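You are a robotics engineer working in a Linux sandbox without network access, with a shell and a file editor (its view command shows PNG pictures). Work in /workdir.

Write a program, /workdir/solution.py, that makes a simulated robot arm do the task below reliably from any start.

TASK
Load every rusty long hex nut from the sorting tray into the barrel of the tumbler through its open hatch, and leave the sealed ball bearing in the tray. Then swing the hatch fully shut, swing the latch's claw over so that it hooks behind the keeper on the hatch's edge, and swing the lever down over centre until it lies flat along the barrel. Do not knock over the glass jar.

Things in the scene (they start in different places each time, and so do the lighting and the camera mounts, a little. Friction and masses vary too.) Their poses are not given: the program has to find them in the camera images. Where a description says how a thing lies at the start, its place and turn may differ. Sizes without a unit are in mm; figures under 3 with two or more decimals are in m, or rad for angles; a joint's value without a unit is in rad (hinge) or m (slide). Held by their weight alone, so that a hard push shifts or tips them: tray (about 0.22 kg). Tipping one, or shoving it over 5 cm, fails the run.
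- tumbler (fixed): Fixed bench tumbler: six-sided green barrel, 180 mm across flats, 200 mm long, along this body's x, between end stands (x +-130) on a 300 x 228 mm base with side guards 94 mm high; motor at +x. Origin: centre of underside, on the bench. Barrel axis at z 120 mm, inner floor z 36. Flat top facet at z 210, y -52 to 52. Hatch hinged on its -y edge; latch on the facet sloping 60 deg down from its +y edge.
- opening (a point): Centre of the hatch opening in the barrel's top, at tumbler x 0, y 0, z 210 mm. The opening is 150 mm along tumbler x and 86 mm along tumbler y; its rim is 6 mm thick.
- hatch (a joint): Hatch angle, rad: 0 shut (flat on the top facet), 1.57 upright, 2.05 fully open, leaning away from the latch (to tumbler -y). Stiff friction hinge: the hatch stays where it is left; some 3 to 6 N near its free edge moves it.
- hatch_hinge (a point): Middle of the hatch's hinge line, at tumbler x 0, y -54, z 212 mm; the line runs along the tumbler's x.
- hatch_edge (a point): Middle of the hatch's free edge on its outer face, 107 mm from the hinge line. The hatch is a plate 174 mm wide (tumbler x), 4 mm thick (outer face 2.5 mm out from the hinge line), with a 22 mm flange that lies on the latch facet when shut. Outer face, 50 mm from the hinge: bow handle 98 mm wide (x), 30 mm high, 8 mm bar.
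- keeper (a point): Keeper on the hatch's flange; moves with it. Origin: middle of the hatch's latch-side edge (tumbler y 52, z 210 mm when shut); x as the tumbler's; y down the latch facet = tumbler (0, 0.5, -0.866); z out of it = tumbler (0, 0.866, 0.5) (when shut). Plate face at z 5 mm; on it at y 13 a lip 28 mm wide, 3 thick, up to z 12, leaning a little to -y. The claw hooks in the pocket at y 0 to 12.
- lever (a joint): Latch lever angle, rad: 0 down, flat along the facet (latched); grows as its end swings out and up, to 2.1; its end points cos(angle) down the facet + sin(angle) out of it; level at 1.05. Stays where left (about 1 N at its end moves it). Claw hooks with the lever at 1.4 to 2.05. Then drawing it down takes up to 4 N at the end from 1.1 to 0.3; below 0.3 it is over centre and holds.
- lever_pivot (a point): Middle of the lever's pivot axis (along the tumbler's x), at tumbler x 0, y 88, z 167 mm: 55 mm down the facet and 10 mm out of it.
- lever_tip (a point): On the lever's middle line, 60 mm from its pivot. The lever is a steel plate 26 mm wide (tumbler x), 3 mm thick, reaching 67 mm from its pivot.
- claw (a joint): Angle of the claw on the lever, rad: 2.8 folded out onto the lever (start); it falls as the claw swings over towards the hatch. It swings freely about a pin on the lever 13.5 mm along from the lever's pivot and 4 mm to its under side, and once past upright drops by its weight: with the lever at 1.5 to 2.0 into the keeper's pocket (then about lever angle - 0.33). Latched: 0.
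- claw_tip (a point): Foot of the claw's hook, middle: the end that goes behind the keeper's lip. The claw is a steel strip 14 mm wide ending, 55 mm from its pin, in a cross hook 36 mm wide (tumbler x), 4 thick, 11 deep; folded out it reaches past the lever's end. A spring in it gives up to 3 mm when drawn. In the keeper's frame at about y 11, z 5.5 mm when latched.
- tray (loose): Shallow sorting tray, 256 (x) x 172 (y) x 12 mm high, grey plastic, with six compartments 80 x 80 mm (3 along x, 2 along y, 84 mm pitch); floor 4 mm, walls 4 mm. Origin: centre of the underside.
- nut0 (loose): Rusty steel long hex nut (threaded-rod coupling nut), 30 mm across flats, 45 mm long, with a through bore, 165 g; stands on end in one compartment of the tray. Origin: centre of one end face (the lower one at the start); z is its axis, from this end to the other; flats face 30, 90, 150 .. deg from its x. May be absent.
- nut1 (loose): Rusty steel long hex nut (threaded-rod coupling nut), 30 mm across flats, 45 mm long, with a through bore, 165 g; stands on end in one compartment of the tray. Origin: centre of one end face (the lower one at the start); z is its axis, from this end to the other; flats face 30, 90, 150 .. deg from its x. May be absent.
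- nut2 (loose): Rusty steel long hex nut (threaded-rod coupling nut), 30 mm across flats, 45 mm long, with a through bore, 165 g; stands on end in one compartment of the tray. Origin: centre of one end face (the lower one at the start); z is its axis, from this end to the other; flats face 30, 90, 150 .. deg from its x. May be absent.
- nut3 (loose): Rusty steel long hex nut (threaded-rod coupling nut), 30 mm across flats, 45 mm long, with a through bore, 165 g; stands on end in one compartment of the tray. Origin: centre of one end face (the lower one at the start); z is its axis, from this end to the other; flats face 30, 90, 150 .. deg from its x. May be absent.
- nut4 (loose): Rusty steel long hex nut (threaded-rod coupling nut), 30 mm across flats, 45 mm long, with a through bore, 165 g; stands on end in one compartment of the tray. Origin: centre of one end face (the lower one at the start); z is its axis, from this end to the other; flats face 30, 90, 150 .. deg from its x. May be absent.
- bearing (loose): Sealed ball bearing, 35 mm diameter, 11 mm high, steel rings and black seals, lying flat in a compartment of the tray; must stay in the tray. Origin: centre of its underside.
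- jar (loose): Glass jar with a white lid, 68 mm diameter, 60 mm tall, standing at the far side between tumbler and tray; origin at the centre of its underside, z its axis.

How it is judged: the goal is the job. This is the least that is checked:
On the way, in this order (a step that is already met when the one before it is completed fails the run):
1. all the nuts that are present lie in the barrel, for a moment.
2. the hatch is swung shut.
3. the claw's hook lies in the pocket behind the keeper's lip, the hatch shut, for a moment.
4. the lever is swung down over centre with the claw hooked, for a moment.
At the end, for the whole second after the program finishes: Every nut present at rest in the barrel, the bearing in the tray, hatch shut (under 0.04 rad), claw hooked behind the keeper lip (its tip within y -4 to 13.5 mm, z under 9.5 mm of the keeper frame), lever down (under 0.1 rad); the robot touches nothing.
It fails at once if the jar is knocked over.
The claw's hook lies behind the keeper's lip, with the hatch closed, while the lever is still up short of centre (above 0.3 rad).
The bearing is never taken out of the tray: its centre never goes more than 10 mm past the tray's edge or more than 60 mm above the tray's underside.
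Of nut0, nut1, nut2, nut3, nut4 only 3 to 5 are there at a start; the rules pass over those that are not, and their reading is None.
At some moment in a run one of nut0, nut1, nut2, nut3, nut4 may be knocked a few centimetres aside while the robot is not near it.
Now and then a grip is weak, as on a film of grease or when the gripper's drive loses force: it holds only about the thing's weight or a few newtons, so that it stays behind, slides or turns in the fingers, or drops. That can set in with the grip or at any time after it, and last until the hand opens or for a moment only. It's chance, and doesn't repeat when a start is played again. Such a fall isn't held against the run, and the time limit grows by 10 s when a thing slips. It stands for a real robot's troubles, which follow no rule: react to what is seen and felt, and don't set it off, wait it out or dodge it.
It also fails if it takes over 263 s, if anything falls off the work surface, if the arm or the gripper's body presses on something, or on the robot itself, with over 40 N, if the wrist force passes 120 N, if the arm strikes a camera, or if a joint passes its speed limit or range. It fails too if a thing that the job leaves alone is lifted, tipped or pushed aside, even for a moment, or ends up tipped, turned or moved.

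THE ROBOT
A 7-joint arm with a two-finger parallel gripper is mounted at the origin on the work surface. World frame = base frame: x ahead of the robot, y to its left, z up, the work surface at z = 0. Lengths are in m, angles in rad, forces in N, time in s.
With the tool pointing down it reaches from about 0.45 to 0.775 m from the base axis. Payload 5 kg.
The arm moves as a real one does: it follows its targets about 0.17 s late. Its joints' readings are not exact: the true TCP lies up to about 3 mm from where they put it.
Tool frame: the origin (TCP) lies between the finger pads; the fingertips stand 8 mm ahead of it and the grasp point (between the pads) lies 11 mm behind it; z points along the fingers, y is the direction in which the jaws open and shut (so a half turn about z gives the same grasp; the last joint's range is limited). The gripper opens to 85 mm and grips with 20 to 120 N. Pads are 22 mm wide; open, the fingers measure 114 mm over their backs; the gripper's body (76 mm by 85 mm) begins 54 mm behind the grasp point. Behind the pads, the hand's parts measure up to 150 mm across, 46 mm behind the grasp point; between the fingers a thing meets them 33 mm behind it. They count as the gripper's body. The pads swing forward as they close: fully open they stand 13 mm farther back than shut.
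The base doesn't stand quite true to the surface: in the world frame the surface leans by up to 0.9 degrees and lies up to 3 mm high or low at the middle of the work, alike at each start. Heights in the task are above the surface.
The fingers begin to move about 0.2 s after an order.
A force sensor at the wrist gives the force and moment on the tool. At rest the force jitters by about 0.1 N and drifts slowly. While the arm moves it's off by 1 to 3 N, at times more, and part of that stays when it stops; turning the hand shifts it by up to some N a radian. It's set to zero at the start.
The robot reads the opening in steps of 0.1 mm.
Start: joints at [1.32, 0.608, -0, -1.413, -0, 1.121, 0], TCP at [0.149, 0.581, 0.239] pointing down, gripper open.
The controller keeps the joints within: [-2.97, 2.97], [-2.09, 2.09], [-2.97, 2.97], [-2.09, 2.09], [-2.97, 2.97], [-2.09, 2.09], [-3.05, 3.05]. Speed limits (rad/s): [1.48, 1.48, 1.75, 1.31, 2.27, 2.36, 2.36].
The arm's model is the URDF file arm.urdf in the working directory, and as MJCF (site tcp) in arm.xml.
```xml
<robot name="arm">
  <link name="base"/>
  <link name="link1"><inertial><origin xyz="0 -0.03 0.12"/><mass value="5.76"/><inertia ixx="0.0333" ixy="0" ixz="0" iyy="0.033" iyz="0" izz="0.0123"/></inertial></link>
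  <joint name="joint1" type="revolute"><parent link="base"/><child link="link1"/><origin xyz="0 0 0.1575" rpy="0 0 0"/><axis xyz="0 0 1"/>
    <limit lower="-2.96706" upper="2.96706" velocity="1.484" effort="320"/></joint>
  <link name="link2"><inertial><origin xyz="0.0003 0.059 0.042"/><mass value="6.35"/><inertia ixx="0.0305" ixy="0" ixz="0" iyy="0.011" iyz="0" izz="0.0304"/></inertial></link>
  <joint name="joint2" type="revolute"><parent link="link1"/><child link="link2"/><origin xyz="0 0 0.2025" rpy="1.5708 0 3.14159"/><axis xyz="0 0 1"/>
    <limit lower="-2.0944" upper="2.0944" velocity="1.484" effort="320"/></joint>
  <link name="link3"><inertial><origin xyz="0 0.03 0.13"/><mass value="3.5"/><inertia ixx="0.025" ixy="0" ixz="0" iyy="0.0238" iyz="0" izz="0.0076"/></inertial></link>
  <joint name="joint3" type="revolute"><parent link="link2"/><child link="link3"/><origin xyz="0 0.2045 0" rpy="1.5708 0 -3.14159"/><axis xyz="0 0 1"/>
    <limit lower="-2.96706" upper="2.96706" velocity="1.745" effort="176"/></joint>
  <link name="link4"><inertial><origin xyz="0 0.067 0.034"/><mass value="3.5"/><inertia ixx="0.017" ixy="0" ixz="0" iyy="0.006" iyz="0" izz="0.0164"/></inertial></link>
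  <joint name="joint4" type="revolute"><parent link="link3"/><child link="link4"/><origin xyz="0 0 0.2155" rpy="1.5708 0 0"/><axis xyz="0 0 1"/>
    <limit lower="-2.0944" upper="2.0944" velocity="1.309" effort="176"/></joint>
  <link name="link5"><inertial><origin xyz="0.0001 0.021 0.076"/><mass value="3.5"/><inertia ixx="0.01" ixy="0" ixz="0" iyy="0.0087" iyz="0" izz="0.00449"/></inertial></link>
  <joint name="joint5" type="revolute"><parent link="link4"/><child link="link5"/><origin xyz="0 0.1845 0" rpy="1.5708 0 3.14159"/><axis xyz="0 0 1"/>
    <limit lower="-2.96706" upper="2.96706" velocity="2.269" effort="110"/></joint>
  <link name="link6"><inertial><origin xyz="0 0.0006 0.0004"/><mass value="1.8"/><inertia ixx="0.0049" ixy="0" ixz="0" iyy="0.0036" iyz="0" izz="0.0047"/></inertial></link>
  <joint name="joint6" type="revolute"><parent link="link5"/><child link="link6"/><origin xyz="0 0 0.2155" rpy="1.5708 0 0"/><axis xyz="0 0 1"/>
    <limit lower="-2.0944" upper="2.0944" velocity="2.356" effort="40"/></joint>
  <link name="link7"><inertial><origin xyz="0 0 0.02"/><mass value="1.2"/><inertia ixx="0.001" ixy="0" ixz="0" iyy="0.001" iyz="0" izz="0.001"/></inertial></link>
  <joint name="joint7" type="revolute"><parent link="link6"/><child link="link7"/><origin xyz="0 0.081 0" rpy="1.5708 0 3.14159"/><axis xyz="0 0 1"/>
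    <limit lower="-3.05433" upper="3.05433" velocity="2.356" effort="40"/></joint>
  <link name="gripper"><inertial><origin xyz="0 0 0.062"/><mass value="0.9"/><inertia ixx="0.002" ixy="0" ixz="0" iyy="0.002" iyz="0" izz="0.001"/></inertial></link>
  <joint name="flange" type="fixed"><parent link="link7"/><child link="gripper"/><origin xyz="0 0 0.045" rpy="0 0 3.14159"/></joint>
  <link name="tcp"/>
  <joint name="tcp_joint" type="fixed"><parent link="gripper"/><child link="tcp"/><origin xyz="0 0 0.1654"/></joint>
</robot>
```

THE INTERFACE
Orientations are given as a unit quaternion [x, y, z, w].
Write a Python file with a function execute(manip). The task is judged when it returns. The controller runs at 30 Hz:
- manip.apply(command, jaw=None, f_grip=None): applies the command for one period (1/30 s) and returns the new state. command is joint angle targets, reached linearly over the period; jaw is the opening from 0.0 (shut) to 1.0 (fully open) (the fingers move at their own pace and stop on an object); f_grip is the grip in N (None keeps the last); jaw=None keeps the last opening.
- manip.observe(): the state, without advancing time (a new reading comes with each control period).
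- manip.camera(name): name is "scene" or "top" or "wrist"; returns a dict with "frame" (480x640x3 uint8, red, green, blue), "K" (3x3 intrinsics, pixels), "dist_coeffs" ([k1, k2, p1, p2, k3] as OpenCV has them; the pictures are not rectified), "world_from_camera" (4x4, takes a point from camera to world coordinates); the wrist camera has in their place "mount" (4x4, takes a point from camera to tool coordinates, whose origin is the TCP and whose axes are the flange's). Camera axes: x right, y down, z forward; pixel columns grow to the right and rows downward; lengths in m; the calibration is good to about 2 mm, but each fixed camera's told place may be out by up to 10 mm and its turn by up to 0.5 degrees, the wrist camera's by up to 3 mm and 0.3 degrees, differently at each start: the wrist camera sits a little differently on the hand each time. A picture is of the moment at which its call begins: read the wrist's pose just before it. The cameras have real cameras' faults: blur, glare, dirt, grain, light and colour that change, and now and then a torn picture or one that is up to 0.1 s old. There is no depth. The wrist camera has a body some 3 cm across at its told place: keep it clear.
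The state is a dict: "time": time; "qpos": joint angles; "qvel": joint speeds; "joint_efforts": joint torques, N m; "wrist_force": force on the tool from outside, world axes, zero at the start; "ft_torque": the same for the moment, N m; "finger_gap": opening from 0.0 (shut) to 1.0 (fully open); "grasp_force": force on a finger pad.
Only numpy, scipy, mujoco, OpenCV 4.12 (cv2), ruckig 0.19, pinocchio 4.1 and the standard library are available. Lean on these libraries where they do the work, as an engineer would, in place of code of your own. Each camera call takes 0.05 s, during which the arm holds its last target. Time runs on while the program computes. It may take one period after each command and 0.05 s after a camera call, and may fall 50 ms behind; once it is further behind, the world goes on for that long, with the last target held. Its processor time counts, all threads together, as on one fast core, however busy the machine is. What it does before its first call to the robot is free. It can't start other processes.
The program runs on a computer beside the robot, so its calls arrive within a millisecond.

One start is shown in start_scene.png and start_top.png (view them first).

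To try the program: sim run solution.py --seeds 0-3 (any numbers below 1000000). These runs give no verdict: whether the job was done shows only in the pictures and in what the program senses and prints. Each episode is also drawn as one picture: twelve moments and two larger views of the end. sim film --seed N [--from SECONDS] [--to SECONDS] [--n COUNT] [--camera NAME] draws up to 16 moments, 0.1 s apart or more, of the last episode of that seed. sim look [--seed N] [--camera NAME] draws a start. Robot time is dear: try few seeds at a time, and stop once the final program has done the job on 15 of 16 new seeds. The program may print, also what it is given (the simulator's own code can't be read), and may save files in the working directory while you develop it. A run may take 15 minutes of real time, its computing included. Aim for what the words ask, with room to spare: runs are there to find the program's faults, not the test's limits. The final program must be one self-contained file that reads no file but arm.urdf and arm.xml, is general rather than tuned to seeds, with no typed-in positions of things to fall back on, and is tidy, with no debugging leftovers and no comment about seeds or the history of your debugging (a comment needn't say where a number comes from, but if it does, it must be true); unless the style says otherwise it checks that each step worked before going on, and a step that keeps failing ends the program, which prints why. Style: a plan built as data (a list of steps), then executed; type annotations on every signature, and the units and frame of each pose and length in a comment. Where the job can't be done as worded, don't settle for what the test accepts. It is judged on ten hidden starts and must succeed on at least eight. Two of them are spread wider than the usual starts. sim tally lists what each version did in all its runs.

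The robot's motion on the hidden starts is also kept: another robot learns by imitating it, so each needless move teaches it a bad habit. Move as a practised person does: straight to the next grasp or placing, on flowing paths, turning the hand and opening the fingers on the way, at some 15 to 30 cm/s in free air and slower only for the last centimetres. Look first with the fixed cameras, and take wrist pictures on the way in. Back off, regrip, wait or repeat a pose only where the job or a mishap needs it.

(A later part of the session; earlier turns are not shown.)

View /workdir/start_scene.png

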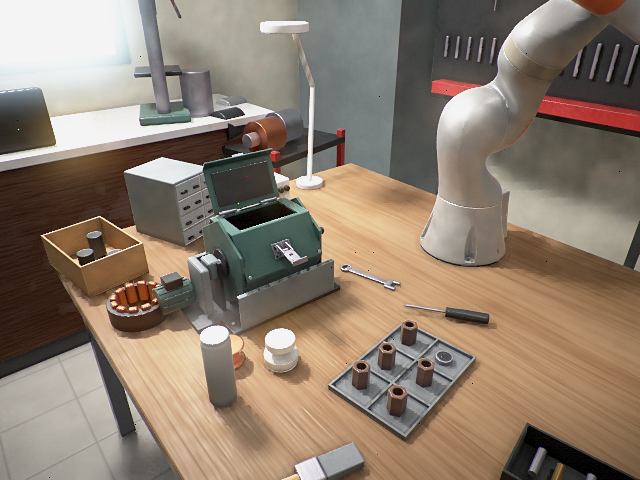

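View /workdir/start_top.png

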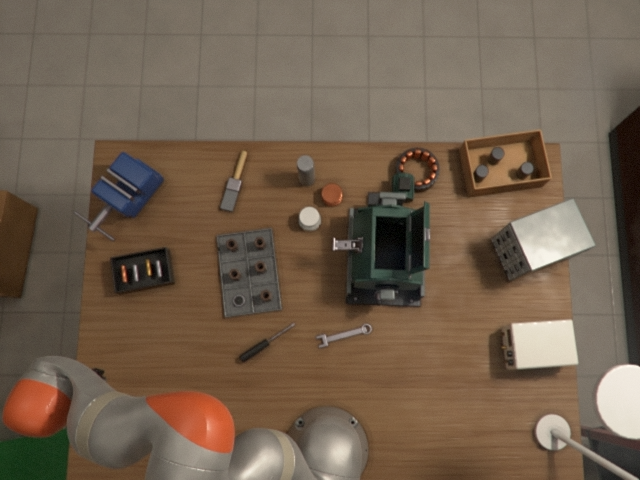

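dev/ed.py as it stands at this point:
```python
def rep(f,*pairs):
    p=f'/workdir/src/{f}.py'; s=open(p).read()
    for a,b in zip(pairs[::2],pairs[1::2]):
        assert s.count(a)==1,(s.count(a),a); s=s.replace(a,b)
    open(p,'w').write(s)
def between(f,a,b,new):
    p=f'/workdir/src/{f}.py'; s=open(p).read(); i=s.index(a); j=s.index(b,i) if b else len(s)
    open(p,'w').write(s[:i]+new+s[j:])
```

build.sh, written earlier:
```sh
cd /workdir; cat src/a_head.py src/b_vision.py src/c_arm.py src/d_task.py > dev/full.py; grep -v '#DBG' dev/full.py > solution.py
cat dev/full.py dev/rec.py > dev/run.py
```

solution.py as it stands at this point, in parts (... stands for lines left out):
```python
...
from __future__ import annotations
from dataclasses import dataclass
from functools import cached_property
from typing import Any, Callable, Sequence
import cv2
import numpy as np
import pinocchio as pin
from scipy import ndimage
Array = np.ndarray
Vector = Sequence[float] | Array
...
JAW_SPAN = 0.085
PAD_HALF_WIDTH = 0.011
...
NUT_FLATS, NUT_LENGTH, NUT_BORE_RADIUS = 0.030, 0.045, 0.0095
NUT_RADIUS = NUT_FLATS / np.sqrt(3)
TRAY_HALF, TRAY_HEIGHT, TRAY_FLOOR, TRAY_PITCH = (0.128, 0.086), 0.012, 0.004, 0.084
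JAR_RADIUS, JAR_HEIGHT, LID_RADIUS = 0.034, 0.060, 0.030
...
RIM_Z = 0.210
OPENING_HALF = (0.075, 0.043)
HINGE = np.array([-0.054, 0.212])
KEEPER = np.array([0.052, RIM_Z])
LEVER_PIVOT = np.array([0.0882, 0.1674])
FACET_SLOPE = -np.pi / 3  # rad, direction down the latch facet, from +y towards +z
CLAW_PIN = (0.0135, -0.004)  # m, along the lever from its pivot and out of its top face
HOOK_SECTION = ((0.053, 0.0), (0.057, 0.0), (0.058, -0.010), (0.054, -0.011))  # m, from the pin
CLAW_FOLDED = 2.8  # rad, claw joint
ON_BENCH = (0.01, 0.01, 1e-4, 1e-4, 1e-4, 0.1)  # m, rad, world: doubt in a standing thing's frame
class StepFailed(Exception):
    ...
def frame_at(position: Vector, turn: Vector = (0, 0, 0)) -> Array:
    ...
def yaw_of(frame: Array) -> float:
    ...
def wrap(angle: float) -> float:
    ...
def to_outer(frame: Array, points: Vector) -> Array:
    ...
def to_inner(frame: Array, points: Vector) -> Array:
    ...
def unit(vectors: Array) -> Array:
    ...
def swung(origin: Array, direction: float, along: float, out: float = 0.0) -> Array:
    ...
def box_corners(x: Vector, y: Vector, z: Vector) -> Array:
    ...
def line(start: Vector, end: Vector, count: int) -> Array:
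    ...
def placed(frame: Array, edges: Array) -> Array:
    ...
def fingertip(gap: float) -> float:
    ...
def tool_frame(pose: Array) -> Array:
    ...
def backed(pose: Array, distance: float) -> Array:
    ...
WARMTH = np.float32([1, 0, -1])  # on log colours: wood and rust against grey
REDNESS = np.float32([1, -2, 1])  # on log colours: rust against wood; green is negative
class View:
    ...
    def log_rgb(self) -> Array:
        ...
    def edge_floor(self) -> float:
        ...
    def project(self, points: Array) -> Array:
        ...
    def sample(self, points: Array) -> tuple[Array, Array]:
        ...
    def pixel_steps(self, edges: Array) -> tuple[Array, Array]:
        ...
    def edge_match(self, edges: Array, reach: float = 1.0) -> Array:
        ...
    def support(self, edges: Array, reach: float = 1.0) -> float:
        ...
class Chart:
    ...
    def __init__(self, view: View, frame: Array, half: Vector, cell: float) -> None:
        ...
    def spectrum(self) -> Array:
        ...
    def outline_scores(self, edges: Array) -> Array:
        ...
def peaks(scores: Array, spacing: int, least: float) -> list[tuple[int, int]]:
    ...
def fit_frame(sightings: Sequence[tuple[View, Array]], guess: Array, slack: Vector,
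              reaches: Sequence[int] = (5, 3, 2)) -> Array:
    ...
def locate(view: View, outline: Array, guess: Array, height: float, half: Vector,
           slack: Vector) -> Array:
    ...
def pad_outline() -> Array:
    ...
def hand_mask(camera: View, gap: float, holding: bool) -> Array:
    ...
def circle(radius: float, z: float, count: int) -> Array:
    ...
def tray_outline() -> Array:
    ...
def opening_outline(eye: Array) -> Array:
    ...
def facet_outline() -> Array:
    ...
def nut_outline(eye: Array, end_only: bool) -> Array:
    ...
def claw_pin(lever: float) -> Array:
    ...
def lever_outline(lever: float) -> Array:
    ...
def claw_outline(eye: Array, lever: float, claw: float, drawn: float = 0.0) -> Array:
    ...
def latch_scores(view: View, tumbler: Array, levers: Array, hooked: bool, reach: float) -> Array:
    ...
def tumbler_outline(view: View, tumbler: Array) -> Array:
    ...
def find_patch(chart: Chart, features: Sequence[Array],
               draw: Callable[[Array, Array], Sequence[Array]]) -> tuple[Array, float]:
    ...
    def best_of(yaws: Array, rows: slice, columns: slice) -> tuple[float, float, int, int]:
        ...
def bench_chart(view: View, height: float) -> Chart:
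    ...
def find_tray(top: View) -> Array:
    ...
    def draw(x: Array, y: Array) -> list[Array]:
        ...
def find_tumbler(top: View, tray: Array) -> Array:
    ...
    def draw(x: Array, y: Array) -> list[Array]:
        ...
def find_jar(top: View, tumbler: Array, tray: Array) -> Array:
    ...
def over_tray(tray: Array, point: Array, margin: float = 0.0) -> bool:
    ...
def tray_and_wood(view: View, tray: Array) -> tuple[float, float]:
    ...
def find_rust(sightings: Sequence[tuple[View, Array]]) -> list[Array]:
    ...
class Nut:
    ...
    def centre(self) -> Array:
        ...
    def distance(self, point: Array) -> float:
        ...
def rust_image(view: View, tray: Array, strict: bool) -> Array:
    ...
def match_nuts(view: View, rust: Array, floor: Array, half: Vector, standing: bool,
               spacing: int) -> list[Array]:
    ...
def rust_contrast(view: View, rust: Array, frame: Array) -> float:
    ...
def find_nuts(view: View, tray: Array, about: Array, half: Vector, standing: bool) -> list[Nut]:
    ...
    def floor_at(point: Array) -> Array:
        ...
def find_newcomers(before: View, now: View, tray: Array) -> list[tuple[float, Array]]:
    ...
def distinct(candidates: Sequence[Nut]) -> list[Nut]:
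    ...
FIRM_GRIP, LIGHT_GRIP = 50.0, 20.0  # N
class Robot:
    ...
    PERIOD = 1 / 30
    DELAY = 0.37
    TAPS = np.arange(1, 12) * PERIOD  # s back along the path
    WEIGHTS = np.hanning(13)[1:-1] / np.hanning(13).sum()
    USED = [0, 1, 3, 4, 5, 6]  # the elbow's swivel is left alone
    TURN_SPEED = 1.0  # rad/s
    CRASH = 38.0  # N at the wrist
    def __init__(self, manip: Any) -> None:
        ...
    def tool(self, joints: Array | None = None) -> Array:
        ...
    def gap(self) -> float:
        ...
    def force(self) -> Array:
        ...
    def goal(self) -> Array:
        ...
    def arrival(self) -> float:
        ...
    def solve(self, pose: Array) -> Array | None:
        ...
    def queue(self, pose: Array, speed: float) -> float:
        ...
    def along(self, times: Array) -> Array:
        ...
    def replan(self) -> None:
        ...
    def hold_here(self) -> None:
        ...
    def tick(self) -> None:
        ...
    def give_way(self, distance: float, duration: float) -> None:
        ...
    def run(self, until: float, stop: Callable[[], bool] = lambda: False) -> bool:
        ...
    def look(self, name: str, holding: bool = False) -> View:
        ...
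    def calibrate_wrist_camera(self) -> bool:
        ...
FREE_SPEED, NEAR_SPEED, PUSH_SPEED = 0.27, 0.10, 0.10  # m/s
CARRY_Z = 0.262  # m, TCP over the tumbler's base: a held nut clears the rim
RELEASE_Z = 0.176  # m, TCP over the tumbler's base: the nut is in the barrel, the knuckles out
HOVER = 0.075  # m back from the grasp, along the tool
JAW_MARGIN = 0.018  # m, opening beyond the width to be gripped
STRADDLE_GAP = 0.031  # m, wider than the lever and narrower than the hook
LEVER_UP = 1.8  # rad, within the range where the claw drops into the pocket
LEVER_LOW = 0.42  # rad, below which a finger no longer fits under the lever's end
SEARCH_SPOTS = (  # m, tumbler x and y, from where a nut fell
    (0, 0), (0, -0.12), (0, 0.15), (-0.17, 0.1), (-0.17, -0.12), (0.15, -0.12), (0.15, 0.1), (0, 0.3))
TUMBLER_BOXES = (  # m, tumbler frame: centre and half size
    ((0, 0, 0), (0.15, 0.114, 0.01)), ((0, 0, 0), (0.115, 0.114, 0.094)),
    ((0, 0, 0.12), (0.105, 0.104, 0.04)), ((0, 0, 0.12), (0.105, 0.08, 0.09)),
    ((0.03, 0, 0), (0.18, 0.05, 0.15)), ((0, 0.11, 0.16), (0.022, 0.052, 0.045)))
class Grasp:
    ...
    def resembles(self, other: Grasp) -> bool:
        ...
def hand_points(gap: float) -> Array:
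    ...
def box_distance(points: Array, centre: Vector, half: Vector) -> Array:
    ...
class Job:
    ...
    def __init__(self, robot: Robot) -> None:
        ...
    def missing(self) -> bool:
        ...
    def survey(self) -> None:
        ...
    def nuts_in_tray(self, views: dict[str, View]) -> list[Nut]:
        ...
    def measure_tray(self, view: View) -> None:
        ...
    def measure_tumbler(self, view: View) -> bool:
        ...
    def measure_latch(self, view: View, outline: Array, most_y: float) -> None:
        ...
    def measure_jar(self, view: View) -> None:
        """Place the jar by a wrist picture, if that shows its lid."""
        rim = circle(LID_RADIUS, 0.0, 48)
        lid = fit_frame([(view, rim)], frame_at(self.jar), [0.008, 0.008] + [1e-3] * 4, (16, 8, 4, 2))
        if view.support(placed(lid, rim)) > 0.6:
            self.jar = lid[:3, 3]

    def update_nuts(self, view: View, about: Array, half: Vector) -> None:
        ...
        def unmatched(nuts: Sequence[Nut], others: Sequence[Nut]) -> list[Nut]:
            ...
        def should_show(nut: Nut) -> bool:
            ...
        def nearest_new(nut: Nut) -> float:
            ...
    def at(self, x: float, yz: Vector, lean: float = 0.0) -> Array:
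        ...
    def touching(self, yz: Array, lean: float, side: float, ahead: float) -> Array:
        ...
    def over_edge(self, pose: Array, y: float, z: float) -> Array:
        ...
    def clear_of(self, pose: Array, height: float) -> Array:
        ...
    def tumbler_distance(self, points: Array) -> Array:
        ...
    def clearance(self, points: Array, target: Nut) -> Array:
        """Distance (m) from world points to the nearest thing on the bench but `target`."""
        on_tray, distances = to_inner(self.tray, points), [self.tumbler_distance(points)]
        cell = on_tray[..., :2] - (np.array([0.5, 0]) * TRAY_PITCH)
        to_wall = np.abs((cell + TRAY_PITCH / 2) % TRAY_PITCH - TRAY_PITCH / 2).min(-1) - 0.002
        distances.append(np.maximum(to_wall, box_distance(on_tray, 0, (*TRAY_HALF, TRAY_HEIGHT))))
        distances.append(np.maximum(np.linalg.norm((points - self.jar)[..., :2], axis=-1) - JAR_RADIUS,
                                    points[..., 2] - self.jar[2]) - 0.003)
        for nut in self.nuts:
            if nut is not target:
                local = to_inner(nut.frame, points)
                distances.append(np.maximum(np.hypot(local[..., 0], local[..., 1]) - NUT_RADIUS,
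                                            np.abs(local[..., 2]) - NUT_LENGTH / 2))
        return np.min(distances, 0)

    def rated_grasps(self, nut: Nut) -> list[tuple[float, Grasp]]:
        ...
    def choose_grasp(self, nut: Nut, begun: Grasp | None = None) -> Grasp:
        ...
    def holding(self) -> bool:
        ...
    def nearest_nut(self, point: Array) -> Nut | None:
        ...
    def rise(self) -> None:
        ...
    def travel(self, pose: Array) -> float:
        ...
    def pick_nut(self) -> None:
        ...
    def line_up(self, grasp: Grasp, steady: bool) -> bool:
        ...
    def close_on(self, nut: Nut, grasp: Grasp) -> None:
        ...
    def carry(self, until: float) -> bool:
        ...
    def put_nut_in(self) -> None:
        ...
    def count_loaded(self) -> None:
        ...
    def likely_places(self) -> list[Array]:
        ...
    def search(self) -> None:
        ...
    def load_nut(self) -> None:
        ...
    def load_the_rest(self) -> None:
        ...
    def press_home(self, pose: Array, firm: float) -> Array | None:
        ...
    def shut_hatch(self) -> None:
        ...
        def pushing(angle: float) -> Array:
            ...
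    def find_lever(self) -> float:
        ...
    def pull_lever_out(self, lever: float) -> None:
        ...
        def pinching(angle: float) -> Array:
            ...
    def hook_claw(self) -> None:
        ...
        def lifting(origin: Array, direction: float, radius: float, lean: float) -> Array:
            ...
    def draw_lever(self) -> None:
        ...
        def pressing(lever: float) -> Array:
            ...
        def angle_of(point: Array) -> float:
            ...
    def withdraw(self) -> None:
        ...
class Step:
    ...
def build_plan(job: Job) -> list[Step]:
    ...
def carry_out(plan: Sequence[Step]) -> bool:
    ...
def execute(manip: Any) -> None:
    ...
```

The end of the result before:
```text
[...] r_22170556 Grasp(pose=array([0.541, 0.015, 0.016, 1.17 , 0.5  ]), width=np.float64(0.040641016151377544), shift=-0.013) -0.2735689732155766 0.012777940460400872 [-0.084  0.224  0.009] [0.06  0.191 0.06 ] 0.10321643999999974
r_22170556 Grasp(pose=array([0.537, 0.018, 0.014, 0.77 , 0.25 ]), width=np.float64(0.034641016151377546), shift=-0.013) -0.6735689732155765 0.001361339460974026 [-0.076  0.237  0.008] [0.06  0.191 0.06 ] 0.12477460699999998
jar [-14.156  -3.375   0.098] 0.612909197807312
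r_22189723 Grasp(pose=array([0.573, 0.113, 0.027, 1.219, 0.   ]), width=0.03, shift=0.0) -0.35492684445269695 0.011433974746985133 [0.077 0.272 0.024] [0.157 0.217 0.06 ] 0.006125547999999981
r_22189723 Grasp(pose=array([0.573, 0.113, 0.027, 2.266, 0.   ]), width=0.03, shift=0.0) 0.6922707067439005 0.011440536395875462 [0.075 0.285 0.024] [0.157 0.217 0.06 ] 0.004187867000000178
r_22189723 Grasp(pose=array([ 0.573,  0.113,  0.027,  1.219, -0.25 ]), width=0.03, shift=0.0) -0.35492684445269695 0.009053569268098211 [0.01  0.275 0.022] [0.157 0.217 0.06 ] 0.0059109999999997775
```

```bash
cd /workdir && python - <<'E'
import sys; sys.path.insert(0,'dev')
from ed import *
rep('d_task','''        distances.append(np.maximum(np.linalg.norm((points - self.jar)[..., :2], axis=-1) - JAR_RADIUS,
                                    points[..., 2] - self.jar[2]) - 0.003)
''','''        from_lid = points - self.jar
        to_jar = np.maximum(np.hypot(*from_lid.T[:2]) - JAR_RADIUS, from_lid[:, 2]) - 0.003
        distances.append(np.minimum(to_jar, 3 * to_jar))  # touching the jar is the worst choice
''','''        if view.support(placed(lid, rim)) > 0.6:''','''        if view.support(placed(lid, rim)) > 0.7:''')
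E
sh dev/build.sh; sim run dev/run_drop.py --seeds 10-11 2>&1 | grep -v "^ *\(tray\|jar\|tumbler\)" | cut -c1-220 | tail -150
```

```text
seed 10: ran (67.41 s, 0.64 s of it while the program computed)
  peaks (forces smoothed over 0.04 s; joint_speed as a share of its limit): {'wrist_N': 24.34, 'joint_speed': 0.52}
  printed:
    2.5 nuts [(471, 205, 24, 'S', 0.82), (554, 206, 24, 'S', 0.81), (544, 293, 24, 'S', 0.72), (458, 286, 24, 'S', 0.7)] 0
    3.0 nuts [(471, 205, 25, 'S', 0.92), (555, 205, 25, 'S', 0.88), (543, 294, 25, 'S', 0.86), (458, 286, 25, 'S', 0.76)] 0
    4.2 grip 0.029129918032786885 49.535374296829104 [0.555 0.205 0.027 1.578 0.   ]
    5.7 INJECT -0.045 0.196 0.243
    load nut 1: the nut slipped out of the fingers
    likely [(0.63, array([0.611, 0.108])), (0.54, array([0.091, 0.522])), (0.45, array([ 0.605, -0.247])), (0.41, array([ 0.718, -0.174])), (0.38, array([ 0.317, -0.113]))] [array([ 0.611,  0.108, -0.001]), array([ 0.091
    8.3 nuts [(470, 206, 25, 'S', 0.95), (585, 87, 13, 'L', 0.67)] 2
    9.4 nuts [(585, 88, 14, 'L', 0.74)] 3
    9.7 nuts [(586, 88, 13, 'L', 0.64)] 3
    10.9 grip 0.031941686182669786 48.00940454006195 [0.586 0.088 0.012 1.934 0.   ]
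    14.2 loaded
    16.2 nuts [(458, 289, 24, 'S', 0.74), (471, 207, 24, 'S', 0.7)] 1
    16.6 nuts [(458, 287, 25, 'S', 0.85), (472, 206, 25, 'S', 0.83)] 1
    17.8 grip 0.029129918032786885 48.62663062289357 [0.472 0.206 0.027 0.942 0.   ]
    18.8 INJECT -0.119 0.3 0.155
    load nut 2: the nut slipped out of the fingers
    likely [(0.54, array([0.091, 0.522])), (0.51, array([0.661, 0.049])), (0.39, array([0.497, 0.08 ])), (0.39, array([ 0.629, -0.055])), (0.38, array([ 0.575, -0.045]))] [array([ 0.091,  0.522, -0.001]), array([ 0.497, 
    23.0 nuts [] 2
    25.8 nuts [(450, 61, 13, 'L', 0.58)] 2
    26.9 nuts [(453, 61, 12, 'L', 0.66)] 2
    27.2 nuts [(453, 61, 11, 'L', 0.65)] 2
    28.4 grip 0.04397605386416862 48.08891415596008 [0.453 0.061 0.01  1.652 0.   ]
    31.4 loaded
    33.7 nuts [(541, 310, 20, 'S', 0.71), (456, 302, 21, 'S', 0.7)] 0
    34.1 nuts [(544, 292, 24, 'S', 0.89), (458, 285, 24, 'S', 0.88)] 0
    34.5 nuts [(545, 292, 24, 'S', 0.9), (458, 285, 24, 'S', 0.84)] 0
    36.0 grip 0.029129918032786885 49.79683770448901 [0.545 0.292 0.026 1.821 0.   ]
    38.0 INJECT -0.041 0.145 0.256
    load nut 3: the nut slipped out of the fingers
    likely [(0.95, array([ 0.599, -0.246])), (0.77, array([0.651, 0.26 ])), (0.54, array([0.088, 0.518])), (0.43, array([ 0.605, -0.193])), (0.39, array([ 0.354, -0.115]))] [array([ 0.651,  0.26 , -0.003]), array([ 0.088
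    41.3 nuts [(455, 286, 24, 'S', 0.85), (629, 245, 12, 'L', 0.71)] 0
    43.0 nuts [(629, 245, 12, 'L', 0.53)] 1
    43.3 nuts [(630, 245, 14, 'L', 0.66)] 1
    44.5 grip 0.04397605386416862 52.466599345207214 [0.63  0.245 0.013 0.2   0.   ]
    47.6 loaded
    50.0 nuts [(457, 289, 25, 'S', 0.74)] 0
    50.3 nuts [(458, 287, 25, 'S', 0.84)] 0
    51.5 grip 0.029129918032786885 48.66842972114682 [0.458 0.287 0.027 1.762 0.   ]
    54.7 loaded
    58.3 press [-3.987  0.369 18.861] [  0.113  29.726 223.069]
    latch [ 0.696  0.735 -0.009] 0.8395044803619385
    lever False 1.14 0.60768545
    latch [-0.287 -0.607 -0.007] 0.8100258708000183
    hooked 0.60179687 0.40421924
    64.7 press [-1.47   8.616 11.664] [  0.09  123.012 129.329]
    flat -0.01543991145662349
    final 0.5079031586647034 0.19504815340042114 0.881033182144165
    Done: 4 nuts loaded, hatch shut, latch fastened.
    r_22243495
seed 11: ran (56.51 s, 1.21 s of it while the program computed)
  peaks (forces smoothed over 0.04 s; joint_speed as a share of its limit): {'wrist_N': 59.1, 'joint_speed': 0.6}
  printed:
    2.6 nuts [(434, 89, 26, 'S', 0.75), (509, 175, 26, 'S', 0.75)] 1
    3.1 nuts [(509, 176, 26, 'S', 0.81), (434, 89, 26, 'S', 0.73)] 1
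    4.3 grip 0.029129918032786885 48.11524076736532 [0.434 0.089 0.028 1.91  0.   ]
    5.6 INJECT -0.122 0.2 0.229
    load nut 1: the nut slipped out of the fingers
    likely [(0.83, array([0.52 , 0.039])), (0.29, array([ 0.707, -0.185])), (0.19, array([0.521, 0.023])), (0.19, array([ 0.674, -0.355])), (0.19, array([ 0.674, -0.351]))] [array([ 0.52 ,  0.039, -0.001])]
    7.9 nuts [] 2
    8.8 nuts [(498, 24, 15, 'L', 0.56)] 2
    9.8 nuts [(505, 25, 12, 'L', 0.67)] 2
    10.2 nuts [(505, 25, 12, 'L', 0.67)] 2
    11.5 grip 0.031941686182669786 47.49153524637222 [0.505 0.025 0.011 1.637 0.   ]
    14.9 loaded
    16.9 nuts [(601, 188, 24, 'S', 0.7), (509, 174, 24, 'S', 0.66)] 0
    17.2 nuts [(510, 175, 25, 'S', 0.79), (600, 188, 26, 'S', 0.6)] 0
    18.4 grip 0.029129918032786885 49.06585226766765 [0.51  0.175 0.027 1.409 0.   ]
    19.4 INJECT -0.08 0.297 0.152
    load nut 2: the nut slipped out of the fingers
    likely [(0.87, array([0.594, 0.033])), (0.61, array([ 0.609, -0.07 ])), (0.35, array([0.679, 0.015])), (0.2, array([0.752, 0.001])), (0.17, array([0.861, 0.109]))] [array([ 0.594,  0.033, -0.001]), array([ 0.609, -0.
    21.2 nuts [(584, 7, 14, 'L', 0.63)] 1
    23.2 nuts [(584, 8, 13, 'L', 0.7)] 1
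    23.6 nuts [(584, 8, 13, 'L', 0.73)] 1
    24.8 grip 0.03182921545667448 47.832435965538025 [0.574 0.016 0.014 2.485 0.25 ]
    28.0 loaded
    30.0 nuts [(601, 188, 29, 'S', 0.66)] 0
    30.3 nuts [(601, 187, 26, 'S', 0.85)] 0
    31.5 grip 0.029129918032786885 50.141929322853684 [0.601 0.187 0.028 1.173 0.   ]
    33.3 INJECT -0.041 0.148 0.255
    load nut 3: the nut slipped out of the fingers
    likely [(0.72, array([0.627, 0.122])), (0.23, array([ 0.605, -0.268])), (0.21, array([ 0.712, -0.181])), (0.19, array([ 0.7  , -0.246])), (0.16, array([0.559, 0.255]))] [array([ 0.627,  0.122, -0.   ]), array([ 0.559
    36.1 nuts [(615, 137, 18, 'L', 0.76)] 0
    37.3 nuts [(613, 128, 15, 'L', 0.77)] 0
    37.8 nuts [(612, 127, 14, 'L', 0.77)] 0
    load nut 3: the hand ran into something
    42.1 loaded
    44.1 nuts [] 1
    44.3 nuts [] 1
    44.6 nuts [] 1
    make sure that no nut is left: the nut is no longer where it was
    45.4 nuts [] 3
    45.6 nuts [] 3
    45.8 nuts [] 3
    make sure that no nut is left: the nut is no longer where it was
    47.0 nuts [] 2
    47.2 nuts [] 2
    47.4 nuts [] 2
    make sure that no nut is left: the nut is no longer where it was
    48.0 nuts [] 1
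    48.2 nuts [] 1
    48.4 nuts [] 1
    make sure that no nut is left: the nut is no longer where it was
    49.7 nuts [] 3
    49.9 nuts [] 3
    50.2 nuts [] 3
    make sure that no nut is left: the nut is no longer where it was
    51.5 nuts [] 2
    51.7 nuts [] 2
    51.9 nuts [] 2
    make sure that no nut is left: the nut is no longer where it was
    53.2 nuts [] 1
    53.4 nuts [] 1
    53.7 nuts [] 1
    make sure that no nut is left: the nut is no longer where it was
    54.7 nuts [] 2
    54.9 nuts [] 2
    55.1 nuts [] 2
    make sure that no nut is left: the nut is no longer where it was
    Stopped: could not make sure that no nut is left in 8 tries.
    r_22241231
seed 10 drawn, picture: /workdir/pics/film_37_10.png
seed 11 drawn, picture: /workdir/pics/film_37_11.png
2 run
```

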